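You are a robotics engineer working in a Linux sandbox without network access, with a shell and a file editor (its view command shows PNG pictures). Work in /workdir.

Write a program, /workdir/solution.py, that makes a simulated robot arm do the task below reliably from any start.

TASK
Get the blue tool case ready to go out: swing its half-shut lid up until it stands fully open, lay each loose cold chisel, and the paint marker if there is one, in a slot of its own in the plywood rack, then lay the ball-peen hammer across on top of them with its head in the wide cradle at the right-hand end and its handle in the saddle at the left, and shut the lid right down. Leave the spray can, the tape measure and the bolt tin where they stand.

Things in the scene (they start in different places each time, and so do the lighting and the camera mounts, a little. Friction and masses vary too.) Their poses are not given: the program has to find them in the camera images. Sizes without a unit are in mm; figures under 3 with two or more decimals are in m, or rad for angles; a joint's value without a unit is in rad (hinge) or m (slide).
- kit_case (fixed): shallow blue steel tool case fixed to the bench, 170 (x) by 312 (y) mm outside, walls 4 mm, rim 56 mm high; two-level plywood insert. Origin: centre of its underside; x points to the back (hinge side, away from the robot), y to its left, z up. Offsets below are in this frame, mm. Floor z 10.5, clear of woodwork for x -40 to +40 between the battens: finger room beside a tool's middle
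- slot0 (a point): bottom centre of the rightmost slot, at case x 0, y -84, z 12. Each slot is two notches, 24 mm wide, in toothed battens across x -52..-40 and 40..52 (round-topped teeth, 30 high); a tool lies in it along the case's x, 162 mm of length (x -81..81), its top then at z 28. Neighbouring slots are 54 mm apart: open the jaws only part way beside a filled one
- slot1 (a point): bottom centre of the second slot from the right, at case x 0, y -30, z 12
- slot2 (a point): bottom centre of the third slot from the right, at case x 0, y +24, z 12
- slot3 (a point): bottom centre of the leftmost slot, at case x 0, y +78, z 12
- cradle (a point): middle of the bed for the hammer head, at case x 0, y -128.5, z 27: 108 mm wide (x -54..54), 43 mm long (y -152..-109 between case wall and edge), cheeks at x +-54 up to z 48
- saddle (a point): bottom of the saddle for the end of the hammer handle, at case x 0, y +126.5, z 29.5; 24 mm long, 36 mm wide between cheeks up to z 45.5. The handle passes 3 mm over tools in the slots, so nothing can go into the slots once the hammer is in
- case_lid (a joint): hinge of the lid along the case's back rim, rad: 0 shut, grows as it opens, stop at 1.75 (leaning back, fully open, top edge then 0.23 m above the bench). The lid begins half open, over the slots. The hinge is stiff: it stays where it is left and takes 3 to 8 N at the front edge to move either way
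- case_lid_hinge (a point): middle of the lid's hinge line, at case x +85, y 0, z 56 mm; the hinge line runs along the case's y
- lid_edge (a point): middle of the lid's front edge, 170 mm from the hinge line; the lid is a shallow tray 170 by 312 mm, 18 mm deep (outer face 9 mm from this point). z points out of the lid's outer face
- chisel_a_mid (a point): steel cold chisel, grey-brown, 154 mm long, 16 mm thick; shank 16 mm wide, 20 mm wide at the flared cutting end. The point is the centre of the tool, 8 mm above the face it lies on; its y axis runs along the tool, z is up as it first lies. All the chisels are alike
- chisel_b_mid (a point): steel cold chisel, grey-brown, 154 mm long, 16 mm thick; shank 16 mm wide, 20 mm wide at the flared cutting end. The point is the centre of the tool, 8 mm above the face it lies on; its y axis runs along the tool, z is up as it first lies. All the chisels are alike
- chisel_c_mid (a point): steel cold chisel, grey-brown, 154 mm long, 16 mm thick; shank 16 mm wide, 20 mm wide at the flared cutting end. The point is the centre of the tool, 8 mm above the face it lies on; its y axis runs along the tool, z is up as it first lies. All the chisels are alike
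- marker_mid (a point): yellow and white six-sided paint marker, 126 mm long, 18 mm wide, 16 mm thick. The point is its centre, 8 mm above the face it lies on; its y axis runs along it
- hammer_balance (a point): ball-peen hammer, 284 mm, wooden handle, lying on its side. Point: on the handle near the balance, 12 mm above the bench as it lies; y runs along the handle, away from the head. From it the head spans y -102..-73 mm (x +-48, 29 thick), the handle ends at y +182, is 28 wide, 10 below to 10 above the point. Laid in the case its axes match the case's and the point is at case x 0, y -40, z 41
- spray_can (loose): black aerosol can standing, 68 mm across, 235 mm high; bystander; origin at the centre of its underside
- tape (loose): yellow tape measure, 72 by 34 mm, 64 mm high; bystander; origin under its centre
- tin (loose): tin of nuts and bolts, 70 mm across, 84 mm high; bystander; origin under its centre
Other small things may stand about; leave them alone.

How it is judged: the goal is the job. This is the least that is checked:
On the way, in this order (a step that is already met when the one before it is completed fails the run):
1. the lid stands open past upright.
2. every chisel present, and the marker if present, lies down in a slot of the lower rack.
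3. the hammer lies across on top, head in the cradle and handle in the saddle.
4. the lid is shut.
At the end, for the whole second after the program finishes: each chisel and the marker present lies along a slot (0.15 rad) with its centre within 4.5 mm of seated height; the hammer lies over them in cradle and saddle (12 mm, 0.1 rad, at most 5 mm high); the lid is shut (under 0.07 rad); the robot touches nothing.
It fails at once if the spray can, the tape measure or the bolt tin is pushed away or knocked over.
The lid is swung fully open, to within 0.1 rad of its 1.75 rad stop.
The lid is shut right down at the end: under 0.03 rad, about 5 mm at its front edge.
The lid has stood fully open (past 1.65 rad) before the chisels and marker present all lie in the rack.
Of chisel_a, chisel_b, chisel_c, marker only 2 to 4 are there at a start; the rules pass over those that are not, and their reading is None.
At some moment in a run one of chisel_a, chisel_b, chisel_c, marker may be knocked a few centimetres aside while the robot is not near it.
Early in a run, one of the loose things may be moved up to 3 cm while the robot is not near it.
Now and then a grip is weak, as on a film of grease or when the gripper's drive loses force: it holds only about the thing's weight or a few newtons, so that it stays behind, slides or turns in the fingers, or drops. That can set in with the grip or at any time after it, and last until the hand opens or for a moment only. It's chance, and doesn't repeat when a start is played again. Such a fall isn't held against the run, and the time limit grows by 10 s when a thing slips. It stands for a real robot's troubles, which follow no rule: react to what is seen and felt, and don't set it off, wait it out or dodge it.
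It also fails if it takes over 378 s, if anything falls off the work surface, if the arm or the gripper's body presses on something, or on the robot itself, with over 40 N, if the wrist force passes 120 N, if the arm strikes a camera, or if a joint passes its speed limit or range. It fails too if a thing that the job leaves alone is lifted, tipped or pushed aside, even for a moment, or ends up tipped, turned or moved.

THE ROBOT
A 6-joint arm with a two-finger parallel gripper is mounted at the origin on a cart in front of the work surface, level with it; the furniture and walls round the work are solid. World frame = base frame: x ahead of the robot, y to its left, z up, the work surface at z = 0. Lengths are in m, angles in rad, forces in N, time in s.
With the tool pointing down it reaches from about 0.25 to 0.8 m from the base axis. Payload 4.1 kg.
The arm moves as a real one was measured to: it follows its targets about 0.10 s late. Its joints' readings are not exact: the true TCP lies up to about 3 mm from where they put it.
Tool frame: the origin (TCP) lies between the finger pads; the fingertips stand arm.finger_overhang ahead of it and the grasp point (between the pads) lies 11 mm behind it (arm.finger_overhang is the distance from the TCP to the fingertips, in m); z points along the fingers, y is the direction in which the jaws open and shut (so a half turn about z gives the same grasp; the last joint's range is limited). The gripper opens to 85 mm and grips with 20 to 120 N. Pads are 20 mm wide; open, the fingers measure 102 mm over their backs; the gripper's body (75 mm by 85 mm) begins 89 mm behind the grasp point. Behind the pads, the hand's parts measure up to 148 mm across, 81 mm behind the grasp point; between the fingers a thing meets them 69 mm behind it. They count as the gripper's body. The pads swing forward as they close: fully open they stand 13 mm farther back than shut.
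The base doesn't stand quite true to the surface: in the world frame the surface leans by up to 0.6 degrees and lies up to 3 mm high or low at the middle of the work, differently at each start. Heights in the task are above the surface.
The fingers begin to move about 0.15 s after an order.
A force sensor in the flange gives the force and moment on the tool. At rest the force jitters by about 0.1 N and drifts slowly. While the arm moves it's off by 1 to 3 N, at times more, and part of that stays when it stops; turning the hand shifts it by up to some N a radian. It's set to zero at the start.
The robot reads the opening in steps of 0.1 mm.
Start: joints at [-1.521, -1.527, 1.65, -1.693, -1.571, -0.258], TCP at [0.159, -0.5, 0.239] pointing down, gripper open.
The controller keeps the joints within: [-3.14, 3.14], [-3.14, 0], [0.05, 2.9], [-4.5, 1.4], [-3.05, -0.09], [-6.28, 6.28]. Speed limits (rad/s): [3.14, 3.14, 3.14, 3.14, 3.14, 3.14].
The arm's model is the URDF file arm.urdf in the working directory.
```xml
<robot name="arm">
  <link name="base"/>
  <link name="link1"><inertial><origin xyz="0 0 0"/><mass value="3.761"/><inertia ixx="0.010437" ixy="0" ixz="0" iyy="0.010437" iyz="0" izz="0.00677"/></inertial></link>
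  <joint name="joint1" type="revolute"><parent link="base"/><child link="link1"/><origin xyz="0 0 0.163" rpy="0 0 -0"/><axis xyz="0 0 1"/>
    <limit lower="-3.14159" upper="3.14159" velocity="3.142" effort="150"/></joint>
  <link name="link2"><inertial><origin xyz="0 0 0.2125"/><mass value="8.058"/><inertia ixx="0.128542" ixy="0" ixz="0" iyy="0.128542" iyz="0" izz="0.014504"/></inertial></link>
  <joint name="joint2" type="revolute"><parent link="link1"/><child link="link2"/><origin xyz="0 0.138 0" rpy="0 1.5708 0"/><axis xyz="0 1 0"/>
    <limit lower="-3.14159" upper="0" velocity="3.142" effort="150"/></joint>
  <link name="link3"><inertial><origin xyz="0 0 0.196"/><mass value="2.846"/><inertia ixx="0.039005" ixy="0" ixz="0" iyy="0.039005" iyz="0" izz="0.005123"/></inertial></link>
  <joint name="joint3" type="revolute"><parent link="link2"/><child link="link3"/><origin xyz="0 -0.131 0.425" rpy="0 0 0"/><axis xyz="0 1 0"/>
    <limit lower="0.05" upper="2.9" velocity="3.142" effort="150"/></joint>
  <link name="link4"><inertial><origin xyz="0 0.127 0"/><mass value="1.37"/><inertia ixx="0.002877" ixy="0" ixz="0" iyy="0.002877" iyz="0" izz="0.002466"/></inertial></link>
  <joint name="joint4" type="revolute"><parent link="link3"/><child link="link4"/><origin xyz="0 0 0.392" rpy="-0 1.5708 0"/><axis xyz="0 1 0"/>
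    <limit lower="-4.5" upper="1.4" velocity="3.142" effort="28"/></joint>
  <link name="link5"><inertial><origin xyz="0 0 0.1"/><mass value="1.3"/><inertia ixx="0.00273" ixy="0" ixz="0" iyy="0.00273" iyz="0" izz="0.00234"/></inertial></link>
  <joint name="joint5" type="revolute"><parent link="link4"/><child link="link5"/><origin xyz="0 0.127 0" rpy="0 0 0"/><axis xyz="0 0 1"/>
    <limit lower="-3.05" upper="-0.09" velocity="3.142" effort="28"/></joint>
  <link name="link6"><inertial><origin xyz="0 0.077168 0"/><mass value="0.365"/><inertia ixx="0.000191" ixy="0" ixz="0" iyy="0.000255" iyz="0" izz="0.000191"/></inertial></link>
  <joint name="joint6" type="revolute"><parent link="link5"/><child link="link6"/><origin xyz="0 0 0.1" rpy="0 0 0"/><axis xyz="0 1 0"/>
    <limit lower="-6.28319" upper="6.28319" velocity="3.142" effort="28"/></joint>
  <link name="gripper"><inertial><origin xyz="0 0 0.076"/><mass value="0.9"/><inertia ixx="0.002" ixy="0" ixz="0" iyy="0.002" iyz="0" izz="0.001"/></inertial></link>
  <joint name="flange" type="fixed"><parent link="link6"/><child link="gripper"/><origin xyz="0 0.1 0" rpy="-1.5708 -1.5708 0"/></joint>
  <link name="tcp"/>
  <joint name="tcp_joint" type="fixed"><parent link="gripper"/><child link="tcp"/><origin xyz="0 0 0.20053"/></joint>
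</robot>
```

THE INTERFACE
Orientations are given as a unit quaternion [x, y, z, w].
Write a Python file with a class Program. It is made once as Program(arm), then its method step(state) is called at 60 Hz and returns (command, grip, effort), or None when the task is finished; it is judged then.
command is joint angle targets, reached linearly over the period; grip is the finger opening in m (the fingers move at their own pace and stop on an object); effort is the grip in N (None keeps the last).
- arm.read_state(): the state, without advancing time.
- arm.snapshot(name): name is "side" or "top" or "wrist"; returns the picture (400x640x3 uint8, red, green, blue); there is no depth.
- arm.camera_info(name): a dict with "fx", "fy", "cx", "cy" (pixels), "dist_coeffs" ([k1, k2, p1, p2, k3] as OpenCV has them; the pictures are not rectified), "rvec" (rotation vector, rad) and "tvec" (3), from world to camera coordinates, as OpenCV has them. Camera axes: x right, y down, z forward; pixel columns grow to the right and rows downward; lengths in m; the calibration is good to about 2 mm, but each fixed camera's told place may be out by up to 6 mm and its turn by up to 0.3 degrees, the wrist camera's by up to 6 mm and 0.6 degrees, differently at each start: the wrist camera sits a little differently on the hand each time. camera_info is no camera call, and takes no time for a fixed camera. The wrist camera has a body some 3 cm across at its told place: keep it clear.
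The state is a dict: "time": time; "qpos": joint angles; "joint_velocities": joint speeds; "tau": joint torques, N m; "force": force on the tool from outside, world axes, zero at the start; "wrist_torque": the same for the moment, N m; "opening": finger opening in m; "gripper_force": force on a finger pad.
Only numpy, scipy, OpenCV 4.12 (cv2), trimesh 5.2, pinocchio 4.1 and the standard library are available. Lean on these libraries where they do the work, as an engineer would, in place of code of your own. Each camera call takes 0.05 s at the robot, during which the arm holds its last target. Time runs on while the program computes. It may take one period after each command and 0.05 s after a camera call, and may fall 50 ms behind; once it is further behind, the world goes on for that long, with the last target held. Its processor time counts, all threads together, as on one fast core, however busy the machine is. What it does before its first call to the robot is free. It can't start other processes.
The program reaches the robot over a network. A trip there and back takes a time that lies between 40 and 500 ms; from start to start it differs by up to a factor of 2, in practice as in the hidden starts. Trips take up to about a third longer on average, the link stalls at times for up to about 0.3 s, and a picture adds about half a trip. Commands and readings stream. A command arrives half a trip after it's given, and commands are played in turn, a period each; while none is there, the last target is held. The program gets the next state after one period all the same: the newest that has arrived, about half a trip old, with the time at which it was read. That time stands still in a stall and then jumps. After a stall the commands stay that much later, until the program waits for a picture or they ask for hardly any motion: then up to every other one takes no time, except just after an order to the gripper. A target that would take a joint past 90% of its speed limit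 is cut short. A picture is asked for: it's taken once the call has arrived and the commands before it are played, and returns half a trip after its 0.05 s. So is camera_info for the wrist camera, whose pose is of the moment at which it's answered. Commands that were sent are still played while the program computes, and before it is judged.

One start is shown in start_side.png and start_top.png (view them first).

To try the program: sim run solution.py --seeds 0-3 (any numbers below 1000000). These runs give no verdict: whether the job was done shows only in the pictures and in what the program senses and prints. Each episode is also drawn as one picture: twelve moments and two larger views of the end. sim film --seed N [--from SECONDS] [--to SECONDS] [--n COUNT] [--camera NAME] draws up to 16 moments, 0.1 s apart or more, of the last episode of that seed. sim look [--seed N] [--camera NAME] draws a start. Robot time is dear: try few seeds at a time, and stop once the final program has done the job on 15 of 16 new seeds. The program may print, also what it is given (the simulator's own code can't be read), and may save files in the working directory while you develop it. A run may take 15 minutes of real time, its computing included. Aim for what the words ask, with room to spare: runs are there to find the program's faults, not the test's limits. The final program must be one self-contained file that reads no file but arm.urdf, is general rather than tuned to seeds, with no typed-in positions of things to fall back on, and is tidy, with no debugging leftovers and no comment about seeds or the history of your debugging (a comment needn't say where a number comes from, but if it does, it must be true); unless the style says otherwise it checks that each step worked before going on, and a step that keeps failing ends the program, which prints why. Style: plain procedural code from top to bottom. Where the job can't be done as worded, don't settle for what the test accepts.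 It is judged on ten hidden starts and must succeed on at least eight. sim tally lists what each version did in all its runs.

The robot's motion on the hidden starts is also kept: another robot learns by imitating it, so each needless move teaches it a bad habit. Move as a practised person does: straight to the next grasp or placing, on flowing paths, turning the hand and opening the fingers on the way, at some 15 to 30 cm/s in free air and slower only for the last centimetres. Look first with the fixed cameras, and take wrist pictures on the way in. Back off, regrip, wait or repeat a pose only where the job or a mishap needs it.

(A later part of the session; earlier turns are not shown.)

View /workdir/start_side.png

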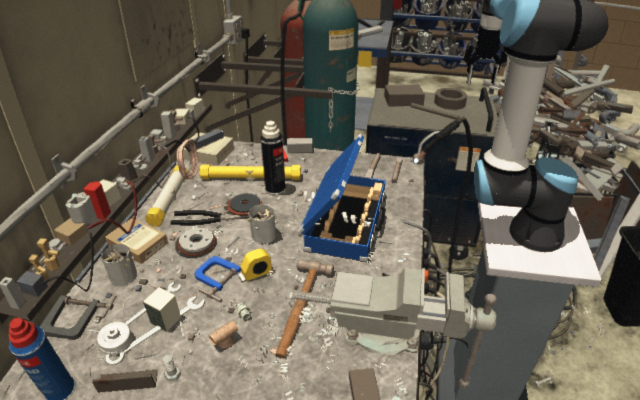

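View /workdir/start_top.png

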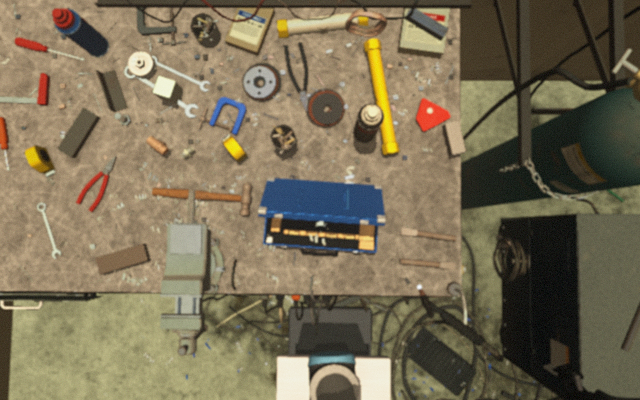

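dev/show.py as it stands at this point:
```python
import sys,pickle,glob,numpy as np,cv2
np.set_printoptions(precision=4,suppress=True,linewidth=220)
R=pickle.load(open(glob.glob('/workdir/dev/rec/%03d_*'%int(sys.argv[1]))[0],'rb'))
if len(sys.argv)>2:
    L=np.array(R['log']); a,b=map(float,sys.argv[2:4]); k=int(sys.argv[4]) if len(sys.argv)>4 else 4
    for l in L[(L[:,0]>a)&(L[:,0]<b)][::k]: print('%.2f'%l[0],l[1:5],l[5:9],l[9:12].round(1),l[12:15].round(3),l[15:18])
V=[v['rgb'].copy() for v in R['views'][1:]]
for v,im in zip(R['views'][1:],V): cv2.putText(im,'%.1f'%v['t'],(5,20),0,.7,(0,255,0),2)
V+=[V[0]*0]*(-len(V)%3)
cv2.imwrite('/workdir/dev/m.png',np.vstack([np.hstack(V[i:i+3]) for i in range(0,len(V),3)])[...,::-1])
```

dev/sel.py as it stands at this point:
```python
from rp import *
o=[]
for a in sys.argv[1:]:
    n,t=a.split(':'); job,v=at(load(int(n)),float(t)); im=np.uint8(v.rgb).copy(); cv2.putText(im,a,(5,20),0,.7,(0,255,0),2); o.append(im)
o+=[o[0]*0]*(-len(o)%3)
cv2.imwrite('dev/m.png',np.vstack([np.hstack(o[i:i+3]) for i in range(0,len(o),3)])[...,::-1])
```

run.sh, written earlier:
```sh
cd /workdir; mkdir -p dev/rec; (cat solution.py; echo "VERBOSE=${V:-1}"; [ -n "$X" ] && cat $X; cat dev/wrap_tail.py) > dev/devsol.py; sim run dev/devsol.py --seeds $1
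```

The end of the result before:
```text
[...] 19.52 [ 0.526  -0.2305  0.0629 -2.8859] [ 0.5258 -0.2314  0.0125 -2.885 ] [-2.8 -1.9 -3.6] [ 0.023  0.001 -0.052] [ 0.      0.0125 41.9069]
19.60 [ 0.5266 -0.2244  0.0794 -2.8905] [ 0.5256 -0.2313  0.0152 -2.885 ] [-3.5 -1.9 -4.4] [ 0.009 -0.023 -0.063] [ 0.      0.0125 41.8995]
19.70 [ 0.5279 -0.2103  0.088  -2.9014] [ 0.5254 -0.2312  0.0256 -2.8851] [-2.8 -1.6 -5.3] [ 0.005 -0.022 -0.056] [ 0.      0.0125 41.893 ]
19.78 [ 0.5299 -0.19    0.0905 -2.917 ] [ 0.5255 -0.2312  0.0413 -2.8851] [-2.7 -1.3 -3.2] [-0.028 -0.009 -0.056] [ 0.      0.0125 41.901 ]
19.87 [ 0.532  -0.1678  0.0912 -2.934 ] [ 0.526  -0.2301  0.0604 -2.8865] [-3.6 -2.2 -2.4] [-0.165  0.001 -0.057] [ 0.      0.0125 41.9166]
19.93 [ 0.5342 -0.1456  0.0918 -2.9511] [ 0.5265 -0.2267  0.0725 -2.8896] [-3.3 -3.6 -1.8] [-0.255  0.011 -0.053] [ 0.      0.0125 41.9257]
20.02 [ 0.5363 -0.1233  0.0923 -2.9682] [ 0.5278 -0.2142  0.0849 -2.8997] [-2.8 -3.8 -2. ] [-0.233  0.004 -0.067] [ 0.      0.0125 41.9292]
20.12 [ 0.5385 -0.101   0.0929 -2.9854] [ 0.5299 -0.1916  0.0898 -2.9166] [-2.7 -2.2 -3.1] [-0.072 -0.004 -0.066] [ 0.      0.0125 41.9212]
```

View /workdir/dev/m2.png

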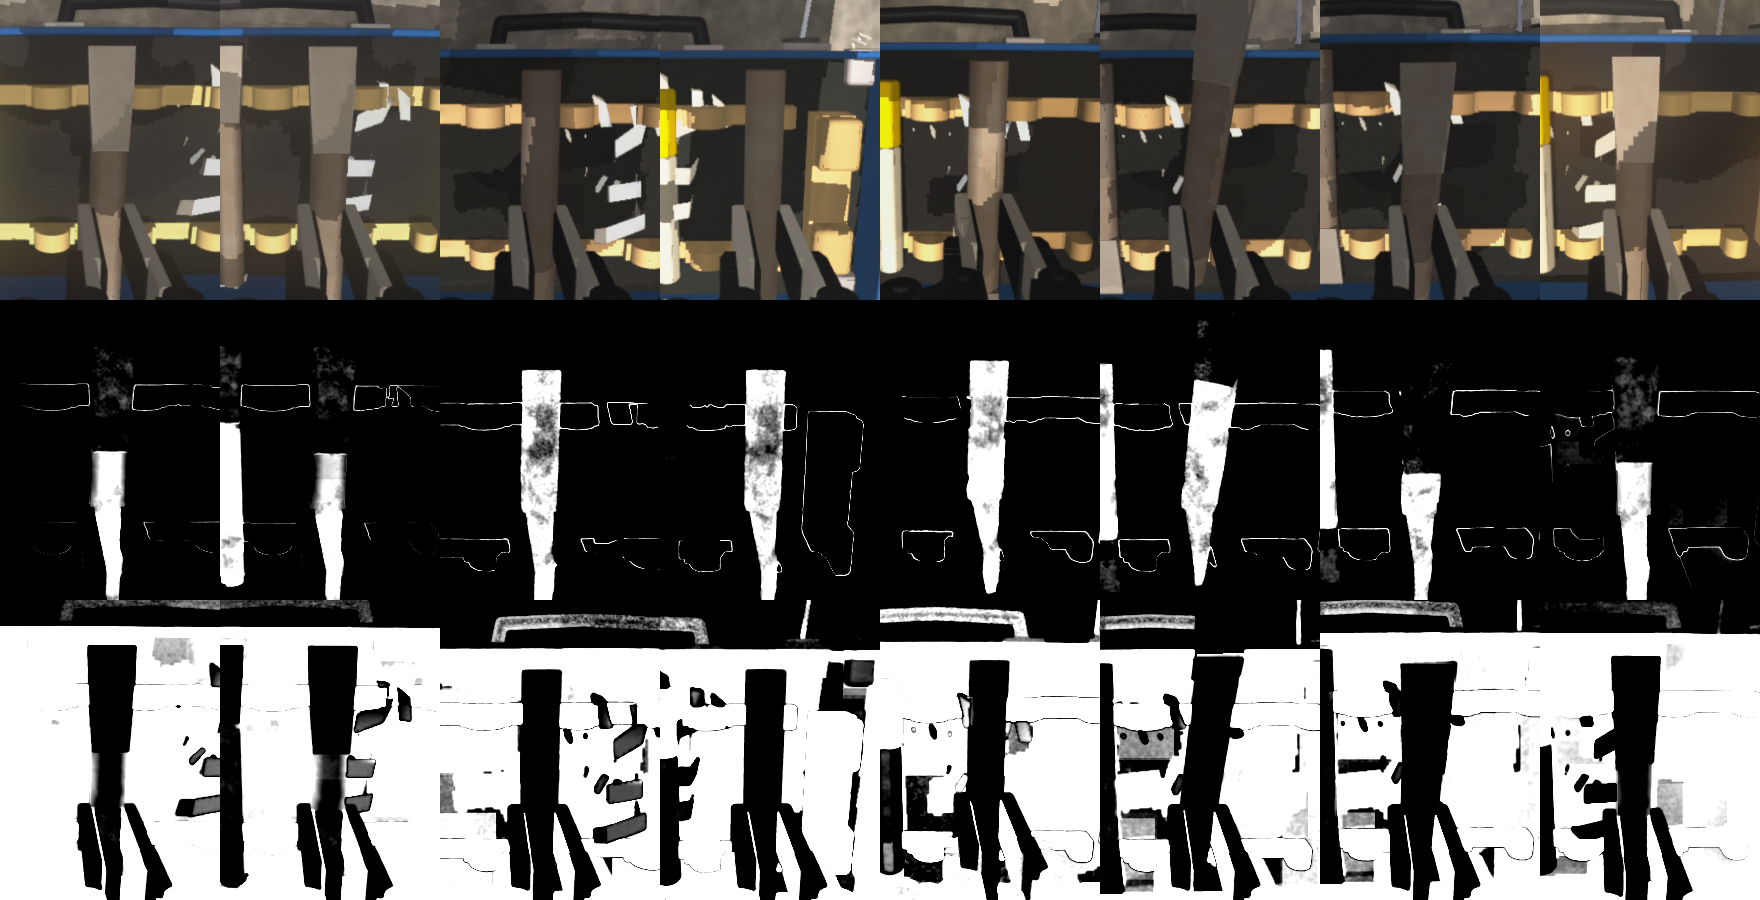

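```bash
cd /workdir/dev; python3 show.py 14 21.9 23.2 3 | cut -c1-170; python3 sel.py 14:7.9 14:15 14:17
```

View /workdir/dev/m.png

```text
21.92 [ 0.544  -0.0381  0.0348 -3.0333] [ 0.5439 -0.038   0.0603 -3.0333] [-3.4 -1.3 -2.7] [ 0.005 -0.031 -0.069] [ 0.      0.0122 41.6953]
21.97 [ 0.544  -0.0381  0.0325 -3.0333] [ 0.5437 -0.038   0.0539 -3.0333] [-3.6 -1.8 -2.9] [ 0.007 -0.013 -0.068] [ 0.      0.0122 41.6916]
22.02 [ 0.544  -0.0381  0.0303 -3.0333] [ 0.5437 -0.038   0.0487 -3.0333] [-3.7 -1.8 -3.3] [ 0.011 -0.033 -0.061] [ 0.      0.0122 41.6937]
22.06 [ 0.544  -0.0381  0.0281 -3.0333] [ 0.5437 -0.038   0.045  -3.0333] [-3.3 -1.9 -3. ] [ 0.003 -0.029 -0.06 ] [ 0.      0.0122 41.6938]
22.12 [ 0.544  -0.0381  0.0263 -3.0333] [ 0.5437 -0.038   0.0409 -3.0333] [-3.6 -1.3 -3.1] [ 0.008 -0.029 -0.058] [ 0.      0.0122 41.695 ]
22.17 [ 0.544  -0.0381  0.0248 -3.0333] [ 0.5437 -0.038   0.0381 -3.0333] [-4.  -1.6 -2.7] [ 0.004 -0.032 -0.052] [ 0.      0.0122 41.6972]
22.22 [ 0.544  -0.0381  0.0239 -3.0333] [ 0.5438 -0.038   0.0357 -3.0333] [-4.  -1.4 -3.1] [ 0.012 -0.026 -0.071] [ 0.      0.0122 41.6984]
22.24 [ 0.544  -0.0381  0.0234 -3.0333] [ 0.5438 -0.038   0.0346 -3.0333] [-3.9 -1.8 -3.4] [ 0.004 -0.038 -0.074] [ 0.      0.0122 41.6987]
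22.28 [ 0.544  -0.0381  0.0233 -3.0333] [ 0.5438 -0.038   0.0326 -3.0333] [-4.2 -1.7 -3.5] [ 0.017 -0.02  -0.068] [ 0.      0.0122 41.6986]
22.37 [ 0.544  -0.0381  0.0232 -3.0333] [ 0.5438 -0.038   0.029  -3.0333] [-3.2 -1.5 -3.1] [ 0.009 -0.023 -0.062] [ 0.      0.0122 41.6985]
22.41 [ 0.544  -0.0381  0.0232 -3.0333] [ 0.5438 -0.038   0.0273 -3.0333] [-4.2 -0.9 -1.9] [-0.001  0.065 -0.053] [ 0.      0.0122 41.7831]
22.47 [ 0.544  -0.0381  0.0232 -3.0333] [ 0.5441 -0.0381  0.0259 -3.0333] [-10.3   0.1  24.3] [ 0.513  1.927 -0.036] [ 0.      0.0122 44.0449]
22.52 [ 0.5439 -0.0381  0.0242 -3.0333] [ 0.5447 -0.0383  0.0257 -3.0332] [-13.5   0.5  33.6] [ 0.745  2.929 -0.05 ] [ 0.      0.0122 44.8948]
22.57 [ 0.5439 -0.038   0.0261 -3.0333] [ 0.545  -0.0384  0.0256 -3.0332] [-15.7   1.   39.2] [ 0.88   3.572 -0.058] [ 0.      0.0122 45.3753]
22.61 [ 0.5439 -0.038   0.0261 -3.0333] [ 0.5451 -0.0384  0.0256 -3.0332] [-16.2   1.1  40.5] [ 0.923  3.756 -0.053] [ 0.027   0.0122 45.4994]
22.63 [ 0.5439 -0.038   0.0261 -3.0333] [ 0.5452 -0.0385  0.0256 -3.0331] [-16.4   1.3  40.7] [ 0.914  3.79  -0.055] [ 0.027   0.0122 45.5072]
22.68 [ 0.5439 -0.038   0.0261 -3.0333] [ 0.5452 -0.0385  0.0256 -3.0331] [-16.5   0.9  40.3] [ 0.914  3.791 -0.056] [ 0.027   0.0122 45.4921]
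22.75 [ 0.5439 -0.038   0.0261 -3.0333] [ 0.5452 -0.0385  0.0256 -3.0331] [-15.    0.7  37.9] [ 0.836  3.416 -0.052] [ 0.027   0.0122 45.2592]
22.81 [ 0.5439 -0.038   0.0261 -3.0333] [ 0.545  -0.0384  0.0261 -3.0332] [-2.1 -2.3  7.5] [-0.086 -0.764 -0.073] [ 0.027   0.0122 42.5808]
22.86 [ 0.5439 -0.038   0.0261 -3.0333] [ 0.5446 -0.0382  0.0263 -3.0333] [-2.2 -2.4  1.8] [-0.052 -0.562 -0.084] [ 0.027   0.0122 42.1085]
22.92 [ 0.5439 -0.038   0.0261 -3.0333] [ 0.5443 -0.0382  0.0264 -3.0333] [-2.7 -1.8  1.5] [-0.038 -0.55  -0.079] [ 0.027   0.0122 42.085 ]
22.97 [ 0.5439 -0.038   0.0261 -3.0333] [ 0.5442 -0.0381  0.0264 -3.0333] [-2.8 -1.4  0.9] [ 0.013 -0.485 -0.083] [ 0.027   0.0136 27.8716]
23.02 [ 0.5439 -0.038   0.0261 -3.0333] [ 0.544  -0.0381  0.0262 -3.0333] [-3.7 -1.8 -0.4] [ 0.015 -0.007 -0.073] [0.027  0.0206 0.    ]
23.07 [ 0.5439 -0.038   0.0261 -3.0333] [ 0.5439 -0.0381  0.0261 -3.0333] [-3.8 -1.9 -0.2] [ 0.021 -0.036 -0.076] [0.027  0.0265 0.    ]
23.12 [ 0.5439 -0.038   0.0262 -3.0333] [ 0.5439 -0.038   0.0261 -3.0333] [-4.  -1.6 -0.3] [ 0.008 -0.031 -0.06 ] [0.027 0.027 0.   ]
23.17 [ 0.5439 -0.038   0.027  -3.0333] [ 0.5438 -0.038   0.0261 -3.0333] [-3.6 -1.5 -0.3] [ 0.018 -0.028 -0.07 ] [0.027 0.027 0.   ]
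```

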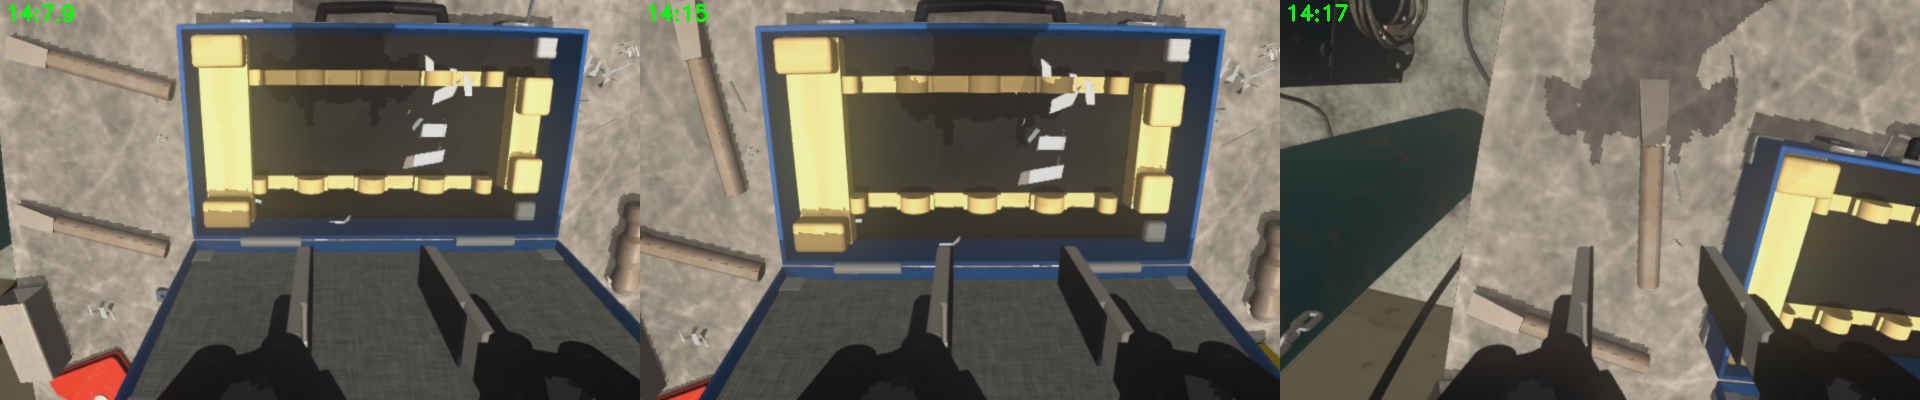

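```bash
cd /workdir; wc solution.py; sed -n 1,520p solution.py
```

```bash
cd /workdir; sed -n 520,900p solution.py
```

```bash
cd /workdir; sed -n '900,$p' solution.py; ls dev; cat dev/run.sh dev/wrap_tail.py dev/d1.py dev/rp.py dev/sel.py
```

```text
 1051  6580 51005 solution.py
"""Pack the blue tool case: open the lid, rack the chisels and the marker, lay the hammer on top, shut the lid.

The procedure is pack_case(), at the end of the file. Whatever moves the arm is a generator that yields once per
control period. A hand pose is (x, y, z, yaw) of the TCP with the fingers pointing down; yaw is the heading of the
tool's x axis, the side on which the wrist camera sits. Other poses are 4x4 matrices. Units are m, rad, N and s.
"""
from types import SimpleNamespace

import cv2
import numpy as np
import pinocchio as pin
from numpy.linalg import inv, norm
from scipy.optimize import least_squares, linear_sum_assignment

cv2.setNumThreads(1)

# The case, in its own frame.
CASE_X, CASE_Y, WALL, RIM, FLOOR = 0.085, 0.156, 0.004, 0.056, 0.0105
SLOT_Y, SLOT_Z = np.array([-0.084, -0.030, 0.024, 0.078]), 0.012
HINGE = (CASE_X, 0.0, RIM)
LID_LENGTH, LID_DEPTH, LID_STOP = 0.170, 0.018, 1.75
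HAMMER_SEAT = np.array([0.0, -0.040, 0.041])

# The things to pack. A thing's x axis runs along it, towards the blade, the cap or the head.
# span: its extent; band: the extent of its coloured part (shank, cap, handle); width: of that part;
# lying: the height of its axis above what it lies on; hold: where along it to grip.
KINDS = {
    'chisel': SimpleNamespace(span=(-0.077, 0.077), band=(-0.077, 0.032), width=0.016, lying=0.008,
                              hold=-0.005, effort=40, match=0.65, evidence=-0.1),
    'marker': SimpleNamespace(span=(-0.063, 0.063), band=(0.023, 0.063), width=0.018, lying=0.008,
                              hold=0.0, effort=40, match=0.6, evidence=0.08),
    'hammer': SimpleNamespace(span=(-0.182, 0.102), band=(-0.182, 0.073), width=0.024, lying=0.012,
                              hold=0.015, effort=70, match=0.5, evidence=0.25),
}
HEAD_AT, HEAD_HALF, HEAD_RADIUS = 0.0875, 0.048, 0.0145

# The hand.
PAD_HALF, PAD_LENGTH, PAD_SKIN, FINGER = 0.00992, 0.0615, 0.0012, 0.0085
WIDE, NARROW, PAD_SWING = 0.085, 0.050, 0.013
TOUCH_OFFSET = 0.0025  # measured: the fingertips touch a surface this much sooner than the wrist camera says

PERIOD = 1 / 60
FAST, BRISK, SLOW, CREEP = 0.27, 0.16, 0.045, 0.004
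TURN_RADIUS = 0.14  # metres of path that a radian of turning counts for
TRIES = 5


class StepFailed(Exception):
    pass


# ---------------------------------------------------------------- geometry

def frame(position=(0, 0, 0), rotvec=(0, 0, 0)):
    T = np.eye(4)
    T[:3, :3], T[:3, 3] = cv2.Rodrigues(np.array(rotvec, float))[0], position
    return T


def apply(T, points):
    return np.asarray(points) @ T[:3, :3].T + T[:3, 3]


def heading(T):
    return np.arctan2(T[1, 0], T[0, 0])


def wrap(angle, period=2 * np.pi):
    return (angle + period / 2) % period - period / 2


def grid(*axes):
    return np.stack(np.meshgrid(*axes, indexing='ij'), -1)


def hand_frame(pose):
    return frame(pose[:3], (0, 0, pose[3])) @ np.diag([1.0, -1.0, -1.0, 1.0])


def lid_frame(angle):
    return frame(HINGE, (0, angle, 0))


def case_pose(job, x, y, z, turn=-np.pi):
    """A hand pose given in the case's frame; by default the camera is on the side away from the lid."""
    return np.r_[apply(job.case, (x, y, z)), heading(job.case) + turn]


def in_case_frame(job, point):
    return apply(inv(job.case), point[:3])


def over_case(job, point, margin=0.0):
    x, y, _ = in_case_frame(job, point)
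    return abs(x) < CASE_X + margin and abs(y) < CASE_Y + margin


def tip_reach(job, opening):
    """How far ahead of the TCP the fingertips meet a surface: the pads swing back as they open."""
    return job.arm.finger_overhang + TOUCH_OFFSET - PAD_SWING * (opening / WIDE) ** 2.7


def ground_height(job, points, ignore):
    """Height of the bench, the case and the racked tools under points; all in the case's frame."""
    x, y = abs(points[..., 0]), points[..., 1]
    to_slot = abs(y[..., None] - SLOT_Y).min(-1)
    tooth = 0.015 + np.sqrt(np.maximum(0.015 ** 2 - (0.027 - to_slot) ** 2, 0))
    height = np.where(abs(x - 0.046) < 0.006, np.where(to_slot < 0.012, SLOT_Z, tooth), FLOOR)
    for tool in job.tools:
        if tool is not ignore and tool.slot is not None:
            height[(abs(y - SLOT_Y[tool.slot]) < 0.008) & (x < KINDS[tool.kind].span[1])] = 0.028
    height = np.where(y < -0.109, np.where(x > 0.054, 0.048, 0.027), height)
    height = np.where((abs(y - 0.1265) < 0.012) & (x < 0.046), np.where(x > 0.018, 0.0455, 0.0295), height)
    height[(x > CASE_X - WALL) | (abs(y) > CASE_Y - WALL)] = RIM
    height[(x > CASE_X) | (abs(y) > CASE_Y)] = 0.0
    return height


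def resting_pose(job, kind, x, y, yaw, ignore):
    """The pose of a thing that lies at x, y, yaw in the case's frame, on the bench or across the case's parts."""
    shape = KINDS[kind]
    along = np.linspace(shape.span[0] + 0.003, shape.span[1] - 0.003, 75)
    flat = frame((x, y, 0), (0, 0, yaw))
    height = ground_height(job, apply(flat, grid(along, [-0.004, 0.004], [0.0])), ignore).max((1, 2))
    if kind == 'hammer':  # the head lies across, and may be propped up by its ends
        ends = ground_height(job, apply(flat, [(HEAD_AT, HEAD_HALF, 0), (HEAD_AT, -HEAD_HALF, 0)]), ignore)
        head = abs(along - HEAD_AT) < 0.005
        height[head] = np.maximum(height[head], ends.mean())
    back, front = along < shape.hold, along >= shape.hold
    slope = (height[front] - height[back, None]) / (along[front] - along[back, None])
    level = height[back, None] + slope * (shape.hold - along[back, None])
    slope, level = slope.flat[level.argmax()], level.max()
    return job.case @ flat @ frame((0, 0, level - slope * shape.hold + shape.lying), (0, -np.arctan(slope), 0))


# ---------------------------------------------------------------- pictures

def make_view(rgb, info, pose):
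    return SimpleNamespace(rgb=np.float32(rgb), pose=pose, k1=info['dist_coeffs'][0], cues=None,
                           focal=np.array([info['fx'], info['fy']]), centre=np.array([info['cx'], info['cy']]))


def told_pose(info):
    return inv(frame(info['tvec'], info['rvec']))


def project(view, points):
    local = (points - view.pose[:3, 3]) @ view.pose[:3, :3]
    n = local[..., :2] / np.maximum(local[..., 2:], 1e-3)
    r2 = np.minimum(n[..., :1] ** 2 + n[..., 1:] ** 2, 2.0)
    return n * (1 + view.k1 * r2) * view.focal + view.centre


def sample(image, pixels):
    """The image's values at an array of pixel positions; zero outside the picture."""
    rows = np.float32(pixels).reshape(len(pixels), -1, 2)
    return cv2.remap(image, rows, None, cv2.INTER_LINEAR).reshape(pixels.shape[:-1] + image.shape[2:])


def ramp(value, low, high):
    return np.clip((value - low) / (high - low), 0, 1)


def blueness(view):
    return np.log((view.rgb[..., 2] + 5) / (view.rgb[..., 0] + 5)).clip(0, 0.7)


def colour_cues(job, view):
    """For each kind, how much each pixel looks like it. Colour ratios against the bench's are blind to shadows."""
    if view.cues is None:
        log = np.log(cv2.GaussianBlur(view.rgb, (0, 0), 0.8) + 3)
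        red, yellow, light = log[..., 0] - log[..., 1], log[..., 1] - log[..., 2], log[..., 1]
        around = grid(np.arange(-0.17, 0.13, 0.005), np.arange(-0.33, 0.5, 0.005), [0.0]).reshape(-1, 3)
        around = around[(abs(around[:, 1]) > CASE_Y + 0.02) | (around[:, 0] < -CASE_X - 0.03)]
        bench = sample(cv2.merge([red, yellow, light]), project(view, apply(job.case, around)))
        bench = bench[(bench[:, 2] > np.log(45)) & (abs(bench[:, 1] - 0.15) < 0.3)]
        if len(bench):
            red, yellow = red - float(np.median(bench[:, 0])), yellow - float(np.median(bench[:, 1]))
        lit = ramp(light, np.log(24), np.log(32))
        # The case's black floor can glow brown beside highlights, so over it steel must also be the brighter.
        rim = [(x * CASE_X, y * CASE_Y, RIM) for x, y in ((1, 1), (1, -1), (-1, -1), (-1, 1))]
        inside = cv2.fillPoly(np.zeros_like(light), [np.int32(project(view, apply(job.case, rim)))], 1)
        brighter = ramp(cv2.morphologyEx(light, cv2.MORPH_TOPHAT, np.ones((55, 55))), 0.15, 0.35)
        lit *= np.maximum.reduce([1 - inside, brighter, ramp(light, np.log(85), np.log(105))])
        rust = red - 0.45 * yellow  # above zero on steel and the handle, but not on plywood
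        handle = ramp(red, 0.10, 0.17) * ramp(red, 0.8, 0.6) * ramp(rust, 0.03, 0.07)
        handle = cv2.morphologyEx(handle, cv2.MORPH_CLOSE, np.ones((13, 13)))  # highlights wash its colour out
        brown = ramp(rust, 0.005, 0.03) * lit
        view.cues = dict(chisel=ramp(red, 0.018, 0.055) * ramp(yellow, 0.22, 0.15) * lit,
                         marker=ramp(yellow, 0.6, 0.9), hammer=0.5 * (brown + handle), handle=handle,
                         head=brown * (1 - handle), red=red, light=light,
                         not_grey=np.maximum(ramp(abs(yellow), 0.07, 0.14), 1 - lit))
        view.cues = {name: np.float32(cue) for name, cue in view.cues.items()}
    return view.cues


# ---------------------------------------------------------------- fitting a model's edges to a picture

def edge_points(edges, step):
    """Edges are (start, end, way into the object). Each row is a point, one along the edge and one inside."""
    rows = []
    for start, end, inward in edges:
        start, run = np.array(start, float), np.subtract(end, start)
        points = start + np.linspace(0.1, 0.9, max(8, int(norm(run) / step)))[:, None] * run
        rows.append(np.stack([points, points + 0.01 * run, points + 0.001 * np.array(inward) / norm(inward)], 1))
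    return np.concatenate(rows)


def edge_normals(pixels):
    along = pixels[:, 1] - pixels[:, 0]
    normal = np.c_[-along[:, 1], along[:, 0]] / norm(along, axis=1, keepdims=True)
    return normal * np.sign((normal * (pixels[:, 2] - pixels[:, 0])).sum(1, keepdims=True))


def find_edges(colour, cue, at, normal, reach):
    """Along each normal, the cue's steepest rise, refined to where the colour is half changed."""
    steps, n = np.arange(-reach, reach + 0.1, 0.5), normal[:, None]
    line = at[:, None] + steps[:, None] * n
    rise = sample(cue, line + n) - sample(cue, line - n)
    at = at + steps[rise.argmax(1), None] * normal
    profile = np.atleast_3d(sample(colour, at[:, None] + np.linspace(-2, 2, 9)[:, None] * n))
    change = profile[:, -1] - profile[:, 0]
    share = np.einsum('ijk,ik->ij', profile - profile[:, :1], change) / ((change ** 2).sum(1, keepdims=True) + 1e-6)
    share = share.clip(0, 1)
    at = at + (2 - 0.25 * (share[:, 1:] + share[:, :-1]).sum(1))[:, None] * normal
    in_picture = ((at > 3) & (at < np.array(cue.shape[::-1]) - 4)).all(1)
    return at, (rise.max(1) > 0.2) & in_picture


def fit_edges(colour, cue, model, sigma, search, noise):
    """Fit model(p), the pixels of some edge_points, to a picture; p is expected within sigma of zero.

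    Returns p and, for each edge point, whether it was found where the fit puts it."""
    p, sigma = np.zeros(len(sigma)), np.array(sigma)
    pixels = model(p)
    at, normal = pixels[:, 0], edge_normals(pixels)
    shifts = grid(*[np.arange(-search, search + 1, 2)] * 2).reshape(-1, 1, 2)
    rise = sample(cue, at + shifts + 2 * normal) - sample(cue, at + shifts - 2 * normal)
    at = at + shifts[rise.clip(-0.3, 0.5).sum(1).argmax()]
    for reach in (5, 3, 2):
        found, seen = find_edges(colour, cue, at, normal, reach)

        def residuals(p):
            miss = ((model(p)[:, 0] - found) * normal).sum(1) * seen / (noise * reach / 2)
            return np.r_[np.sign(miss) * np.sqrt(np.log1p(miss ** 2)), p / sigma]  # Cauchy loss, but not on the prior

        fit = least_squares(residuals, p, x_scale=sigma, ftol=1e-3, max_nfev=8)
        p, pixels = fit.x, model(fit.x)
        at, normal = pixels[:, 0], edge_normals(pixels)
    return p, seen & (abs(fit.fun[:len(seen)]) < 1.8)


def fit_mount(job, rgb, opening):
    """Correct the wrist camera's place on the hand from the outlines of the black finger pads."""
    w, inner, outer, tip = PAD_HALF, opening / 2, opening / 2 + PAD_SKIN, job.arm.finger_overhang - PAD_SWING
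    root = tip - PAD_LENGTH
    edges = [((-w, outer, root), (w, outer, root), (0, 0, 1))]
    for side in (1, -1):
        edges += [((w, side * inner, tip), (-w, side * inner, tip), (0, 0, -1)),
                  ((-w, side * inner, tip), (-w, side * inner, root), (1, 0, 0)),
                  ((w, side * outer, tip), (w, side * outer, root), (0, -side, 0))]
    points, view = edge_points(edges, 0.0025), make_view(rgb, job.lens, job.mount)

    def model(p):
        return project(view, apply(job.mount @ inv(job.mount @ frame(p[:3], p[3:])), points))

    darkness = -np.log(view.rgb.mean(2) + 10)
    p, seen = fit_edges(view.rgb, darkness, model, [0.004] * 3 + [0.006] * 3, search=22, noise=0.3)
    if seen.mean() < 0.5:
        raise StepFailed('the finger pads are not where the wrist camera should see them')
    job.mount = job.mount @ frame(p[:3], p[3:])


def box_outline(low, high, eye):
    """The silhouette edges of an axis-aligned box, seen from eye."""
    corners, edges = np.array([low, high], float), []
    facing = np.array([eye < corners[0], eye > corners[1]])
    for i, j in ((1, 2), (2, 0), (0, 1)):
        for a, b in np.ndindex(2, 2):
            if facing[a, i] != facing[b, j]:
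                line = corners.copy()
                line[:, i], line[:, j] = corners[a, i], corners[b, j]
                edges.append((*line, corners.mean(0) - line.mean(0)))
    return edges


def case_outline(view, case, angle):
    """Points on the borders of the blue paint: those of the body in its frame, those of the lid in the lid's."""
    eye = apply(inv(case), view.pose[:3, 3])
    x, y = CASE_X - WALL, CASE_Y - WALL
    front = FLOOR if eye[0] > -x else RIM
    body = [e for e in box_outline((-CASE_X, -CASE_Y, 0), (CASE_X, CASE_Y, RIM), eye) if e[0][0] < CASE_X]
    body += [((-x, -0.1, front), (-x, y, front), (-1, 0, 0)), ((x, -0.1, FLOOR), (x, y, FLOOR), (1, 0, 0))]
    lid = box_outline((-LID_LENGTH, -CASE_Y, 0), (0, CASE_Y, LID_DEPTH), apply(inv(lid_frame(angle)), eye))
    return edge_points(body, 0.006), edge_points([e for e in lid if e[0][0] < 0], 0.008)


def fit_case(job, view, height=1e-4, tilt=1e-4, swing=1e-3, search=4):
    """Refine the case's pose and the lid's angle; height, tilt and swing say how far those may be out.

    Says whether the outline matched."""
    body, lid = case_outline(view, job.case, job.lid)

    def model(p):
        points = np.concatenate([body, apply(lid_frame(job.lid + p[6]), lid)])
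        return project(view, apply(job.case @ frame(p[:3], p[3:6]), points))

    p, seen = fit_edges(view.rgb, blueness(view), model, [0.01, 0.01, height, tilt, tilt, 0.03, swing], search, 0.4)
    job.note('case fit', round(seen.mean(), 2), (p * 1000).round(1))
    if seen.mean() < 0.2:
        return False
    job.case, job.lid = job.case @ frame(p[:3], p[3:6]), job.lid + p[6]
    return True


def scan_lid(job, view, angles):
    """Of the given lid angles, take the one whose outline matches the picture best."""
    cue, scores = blueness(view), []
    for angle in angles:
        pixels = project(view, apply(job.case @ lid_frame(angle), case_outline(view, job.case, angle)[1]))
        at, normal = pixels[:, 0], edge_normals(pixels)
        inside, outside = sample(cue + 1, at + 3 * normal), sample(cue + 1, at - 3 * normal)
        scores.append(((inside - outside) * (np.minimum(inside, outside) >= 1)).sum())
    job.lid = angles[np.argmax(scores)]


def find_case(job, view):
    """The case is the largest blue patch within the arm's reach; the lid's straight back edge gives the first guess."""
    points = grid(np.arange(0.25, 0.8, 0.002), np.arange(-0.6, 0.6, 0.002), [RIM])[:, :, 0]
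    plan = sample(view.rgb, project(view, points))
    blue = (plan[..., 2] > 1.5 * plan[..., 0] + 10) & (plan[..., 2] > 1.2 * plan[..., 1])
    count, labels, stats, _ = cv2.connectedComponentsWithStats(cv2.dilate(np.uint8(blue), np.ones((5, 5))))
    if count < 2:
        raise StepFailed('no blue case in sight')
    patch = points[blue & (labels == 1 + stats[1:, cv2.CC_STAT_AREA].argmax())]
    yaw = wrap(np.radians(cv2.minAreaRect(np.float32(patch[:, :2]))[2]), np.pi / 2)
    turn = frame(rotvec=(0, 0, yaw))
    x, y, _ = apply(inv(turn), patch).T
    back = y[x > x.max() - 0.04]
    job.case = turn @ frame((x.max() - CASE_X - LID_DEPTH, (back.min() + back.max()) / 2, 0))
    scan_lid(job, view, np.arange(0.3, 1.5, 0.04))
    if not fit_case(job, view, swing=0.2):
        raise StepFailed('the blue patch does not have the outline of the case')


# ---------------------------------------------------------------- finding the things

def along_across(offsets, yaw):
    return abs(offsets @ (np.cos(yaw), np.sin(yaw))), abs(offsets @ (-np.sin(yaw), np.cos(yaw)))


def find_bars(job, view, cue, kind, region):
    """Bars of the size of a kind's coloured part, best first, on a plan of a region given in the case's frame.

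    Each is a pose in that frame, at the bar's middle and with its x axis along it."""
    shape = KINDS[kind]
    length, side = shape.band[1] - shape.band[0], shape.width / 2
    half, cell = min(length / 2, 0.08), 0.005 if kind == 'hammer' else 0.0033
    reach = int((half + 0.015) / cell) + 1
    axes = [np.arange(low - reach * cell, high + reach * cell, cell) for low, high in region]
    points, inner = grid(*axes, [0.02])[:, :, 0], np.s_[reach:-reach, reach:-reach]
    plan = sample(cue, project(view, apply(job.case, points)))
    offsets = grid(*[np.arange(-reach, reach + 1) * cell] * 2)
    yaws, scores = np.arange(0, np.pi, min(0.2, 0.9 * side / half)), []
    for yaw in yaws:
        along, across = along_across(offsets, yaw)
        core = (along < half) & (across < side - 0.002)
        flanks = (along < half) & (abs(across - side - 0.007) < 0.004)
        ends = (abs(along - half - 0.008) < 0.004) & (across < side) & (kind != 'hammer')
        kernel = core / core.sum() - flanks / flanks.sum() - 0.3 * ends / max(ends.sum(), 1)
        scores.append(cv2.filter2D(plan, -1, np.float32(kernel))[inner])
    scores, bars, flat = np.array(scores), [], points[..., :2]
    while scores.max() > shape.match:
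        k, i, j = np.unravel_index(scores.argmax(), scores.shape)
        job.bars = getattr(job, 'bars', []) + [round(float(scores.max()), 2)]
        centre, yaw = flat[inner][i, j], yaws[k]
        along, across = along_across(flat[inner] - centre, yaw)
        scores[:, (along < 0.7 * length) & (across < side + 0.004)] = 0
        for _ in range(2):
            along, across = along_across(flat - centre, yaw)
            near = (along < 0.55 * length) & (across < side + 0.005)
            weight = plan[near] ** 2 + 1e-9
            centre = np.average(flat[near], axis=0, weights=weight)
            axis = np.linalg.eigh(np.cov(flat[near].T, aweights=weight))[1][:, 1]
            yaw = np.arctan2(axis[1], axis[0])
        bars.append(frame((*centre, points[0, 0, 2]), (0, 0, yaw)))
    return bars


def strip(view, image, pose, along, across, lift=0.0):
    """The image over a patch of a thing's own x-y plane; one row for each place along it."""
    return sample(image, project(view, apply(pose, grid(along, across, [lift])[:, :, 0])))


def rest_of_thing(view, kind, pose):
    """How plainly the blade, the marker's barrel or the hammer's head shows, if the thing lies at this pose."""
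    cues = view.cues
    if kind == 'hammer':
        head = np.linspace(0.02, 0.04, 6)
        steel = strip(view, cues['head'], pose, HEAD_AT + np.linspace(-0.012, 0.012, 7), np.r_[head, -head]).mean()
        return steel * strip(view, cues['handle'], pose, np.linspace(0.02, 0.07, 11), [-0.003, 0.003]).mean()
    along = np.linspace(0.039, 0.072, 16) if kind == 'chisel' else np.linspace(-0.055, 0.015, 16)
    across = np.r_[-0.016, -0.013, np.linspace(-0.005, 0.005, 5), 0.013, 0.016]

    def contrast(image):
        patch = strip(view, image, pose, along, across)
        core, flanks = patch[:, 2:-2].mean(1), np.array([patch[:, :2].mean(1), patch[:, -2:].mean(1)])
        return core - flanks

    light = contrast(cues['light'])
    stands_out = np.median(abs(light).min(0) * (light.max(0) > 0))  # the edge of a shadow shows on one side only
    if kind == 'marker':
        beside_cap = strip(view, cues['light'], pose, [0.012, 0.018, 0.028, 0.034], across[2:-2]).mean(1)
        darker = max(0.0, beside_cap[2:].mean() - beside_cap[:2].mean())
        return min(stands_out, 0.4) - 0.5 * darker - strip(view, cues['marker'], pose, along, across).mean()
    tinted = np.median(contrast(cues['red']), axis=1).clip(-0.005, 0.025).min()
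    return min(stands_out, 0.2) + 10 * tinted - 0.5 * strip(view, cues['not_grey'], pose, along, across[2:-2]).mean()


def thing_outline(view, kind, pose):
    """Points on the outline of a thing's coloured part, in its frame. The first 16 are those of its two ends;
    for the hammer, those of the two sides of its head."""
    shape, eye = KINDS[kind], apply(inv(pose), view.pose[:3, 3])
    low, high = shape.band
    edges = []
    if kind == 'hammer':
        profile = [(low, 0.0117), (-0.155, 0.0117), (-0.075, 0.014), (0.015, 0.0097), (high, 0.0093)]
        tangent = np.array([eye[2], 0, HEAD_AT - eye[0]])
        for side, half in ((1, 0.012), (-1, 0.006)):
            point = (HEAD_AT, 0, 0) + side * HEAD_RADIUS * tangent / norm(tangent)
            edges.append((point - (0, half, 0), point + (0, half, 0), (-1, 0, 0)))
        for y, z in ((HEAD_HALF, 0.004), (-HEAD_HALF, 0.013)):  # the ball and the upper rim of the face
            edges.append(((HEAD_AT - 0.004, y, z), (HEAD_AT + 0.004, y, z), (0, -y, 0)))
        edges.append(((low, -0.005, 0.009), (low, 0.005, 0.009), (1, 0, 0)))
    else:
        profile = [(low, shape.width / 2), (high, shape.width / 2)]
        for x, inward in ((low, 1), (high, -1)):
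            end_face_shows = x in shape.span and (eye[0] - x) * inward < 0
            z = 0.9 * (-shape.lying if end_face_shows else shape.lying)
            edges.append(((x, -0.004, z), (x, 0.004, z), (inward, 0, 0)))
    sideways = np.array([0, eye[2], -eye[1]]) / norm(eye[1:])
    for side in (1, -1):
        line = [(x, 0, 0) + side * half * sideways for x, half in profile]
        edges += [(a, b, -side * sideways) for a, b in zip(line, line[1:])]
    return edge_points(edges, 0.004)


def fit_thing(view, kind, pose, sigma, search, keep=slice(None)):
    """Refine a thing's pose; sigma is for its x, y, z, pitch and yaw. Also says which outline points were seen."""
    points, cue = thing_outline(view, kind, pose)[keep], view.cues[kind]

    def moved(p):
        return pose @ frame(p[:3], (0, p[3], p[4]))

    def model(p):  # p[5], in mm, takes up the bleeding of colour across the outline
        return project(view, apply(moved(p), points + p[5] * (points[:, 2:] - points[:, :1])))

    p, seen = fit_edges(cue, cue, model, (*sigma, 0.5), search, noise=0.7)
    return moved(p), seen


def settle(job, view, kind, pose):
    """Slide a pose along the line of sight to its coloured part until it rests on what is under it."""
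    middle, eye = np.mean(KINDS[kind].band), in_case_frame(job, view.pose[:3, 3])
    local = inv(job.case) @ pose
    point, yaw = apply(local, (middle, 0, 0)), heading(local)
    itself = min(job.tools, key=lambda t: norm(t.pose[:2, 3] - pose[:2, 3]), default=None)
    for _ in range(2):
        x, y = point[:2] - middle * np.array([np.cos(yaw), np.sin(yaw)])
        pose = resting_pose(job, kind, x, y, yaw, None if kind == 'hammer' else itself)
        height = in_case_frame(job, apply(pose, (middle, 0, 0)))[2]
        point = eye + (point - eye) * (height - eye[2]) / (point[2] - eye[2])
    return pose


def orient(view, kind, pose):
    """Of the poses that put the coloured part on the same bar, the one that best explains the rest of the thing."""
    middle = np.mean(KINDS[kind].band)
    turns = np.linspace(-0.24, 0.24, 9) if kind == 'marker' else [0.0]  # the cap is too short to give a heading
    slides = np.arange(-0.08, 0.081, 0.005) if kind == 'hammer' else [0.0]  # the handle may be partly out of view
    poses = [pose @ frame((middle, 0, 0), (0, 0, way + turn)) @ frame((slide - middle, 0, 0))
             for way in (0, np.pi) for turn in turns for slide in slides]
    evidence = [rest_of_thing(view, kind, pose) for pose in poses]
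    global EV; EV = [round(float(e), 2) for e in np.reshape(evidence, (2, -1)).max(1)]
    return poses[np.argmax(evidence)], max(evidence)


def measure(job, view, kind, pose):
    """Fit a lying thing's outline. Also says whether enough of it, ends included, was seen to trust the fit."""
    propped = in_case_frame(job, pose[:3, 3])[2] > KINDS[kind].lying + 0.002
    sigma = (0.01, 0.01, *((0.001, 0.008) if propped else (0.0003, 0.002)), 0.03)
    pose, seen = fit_thing(view, kind, pose, sigma, search=8)
    ends = seen[:16].reshape(2, 8).mean(1)
    return pose, seen.mean() > 0.4 and (ends.max() if kind == 'hammer' else ends.min()) > 0.3


def find_things(job, view, kind, close_up):
    """The poses of all things of a kind that the view shows in and around the case."""
    shape, cues, poses = KINDS[kind], colour_cues(job, view), []
    region = ((-0.19, 0.22), (-0.15, 0.55) if kind == 'hammer' else (-0.39, 0.18))
    for bar in find_bars(job, view, cues['handle' if kind == 'hammer' else kind], kind, region):
        pose, whole = job.case @ bar @ frame((-np.mean(shape.band), 0, 0)), True
        if close_up and kind == 'chisel':
            pose, _ = fit_thing(view, kind, pose, (0.01, 0.01, 0.01, 0.02, 0.1), search=8)
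        pose, evidence = orient(view, kind, pose)
        pose = settle(job, view, kind, pose)
        if close_up:
            pose, whole = measure(job, view, kind, pose)
        if close_up and kind != 'chisel':
            pose, whole = measure(job, view, kind, settle(job, view, kind, pose))
        job.note(kind, job.bars.pop(0), EV, whole, in_case_frame(job, pose[:3, 3]), round(heading(pose), 3))
        if whole and evidence > shape.evidence:
            poses.append(pose)
            if kind != 'chisel':
                break
    job.bars = []
    return poses


def slot_of(job, kind, pose):
```

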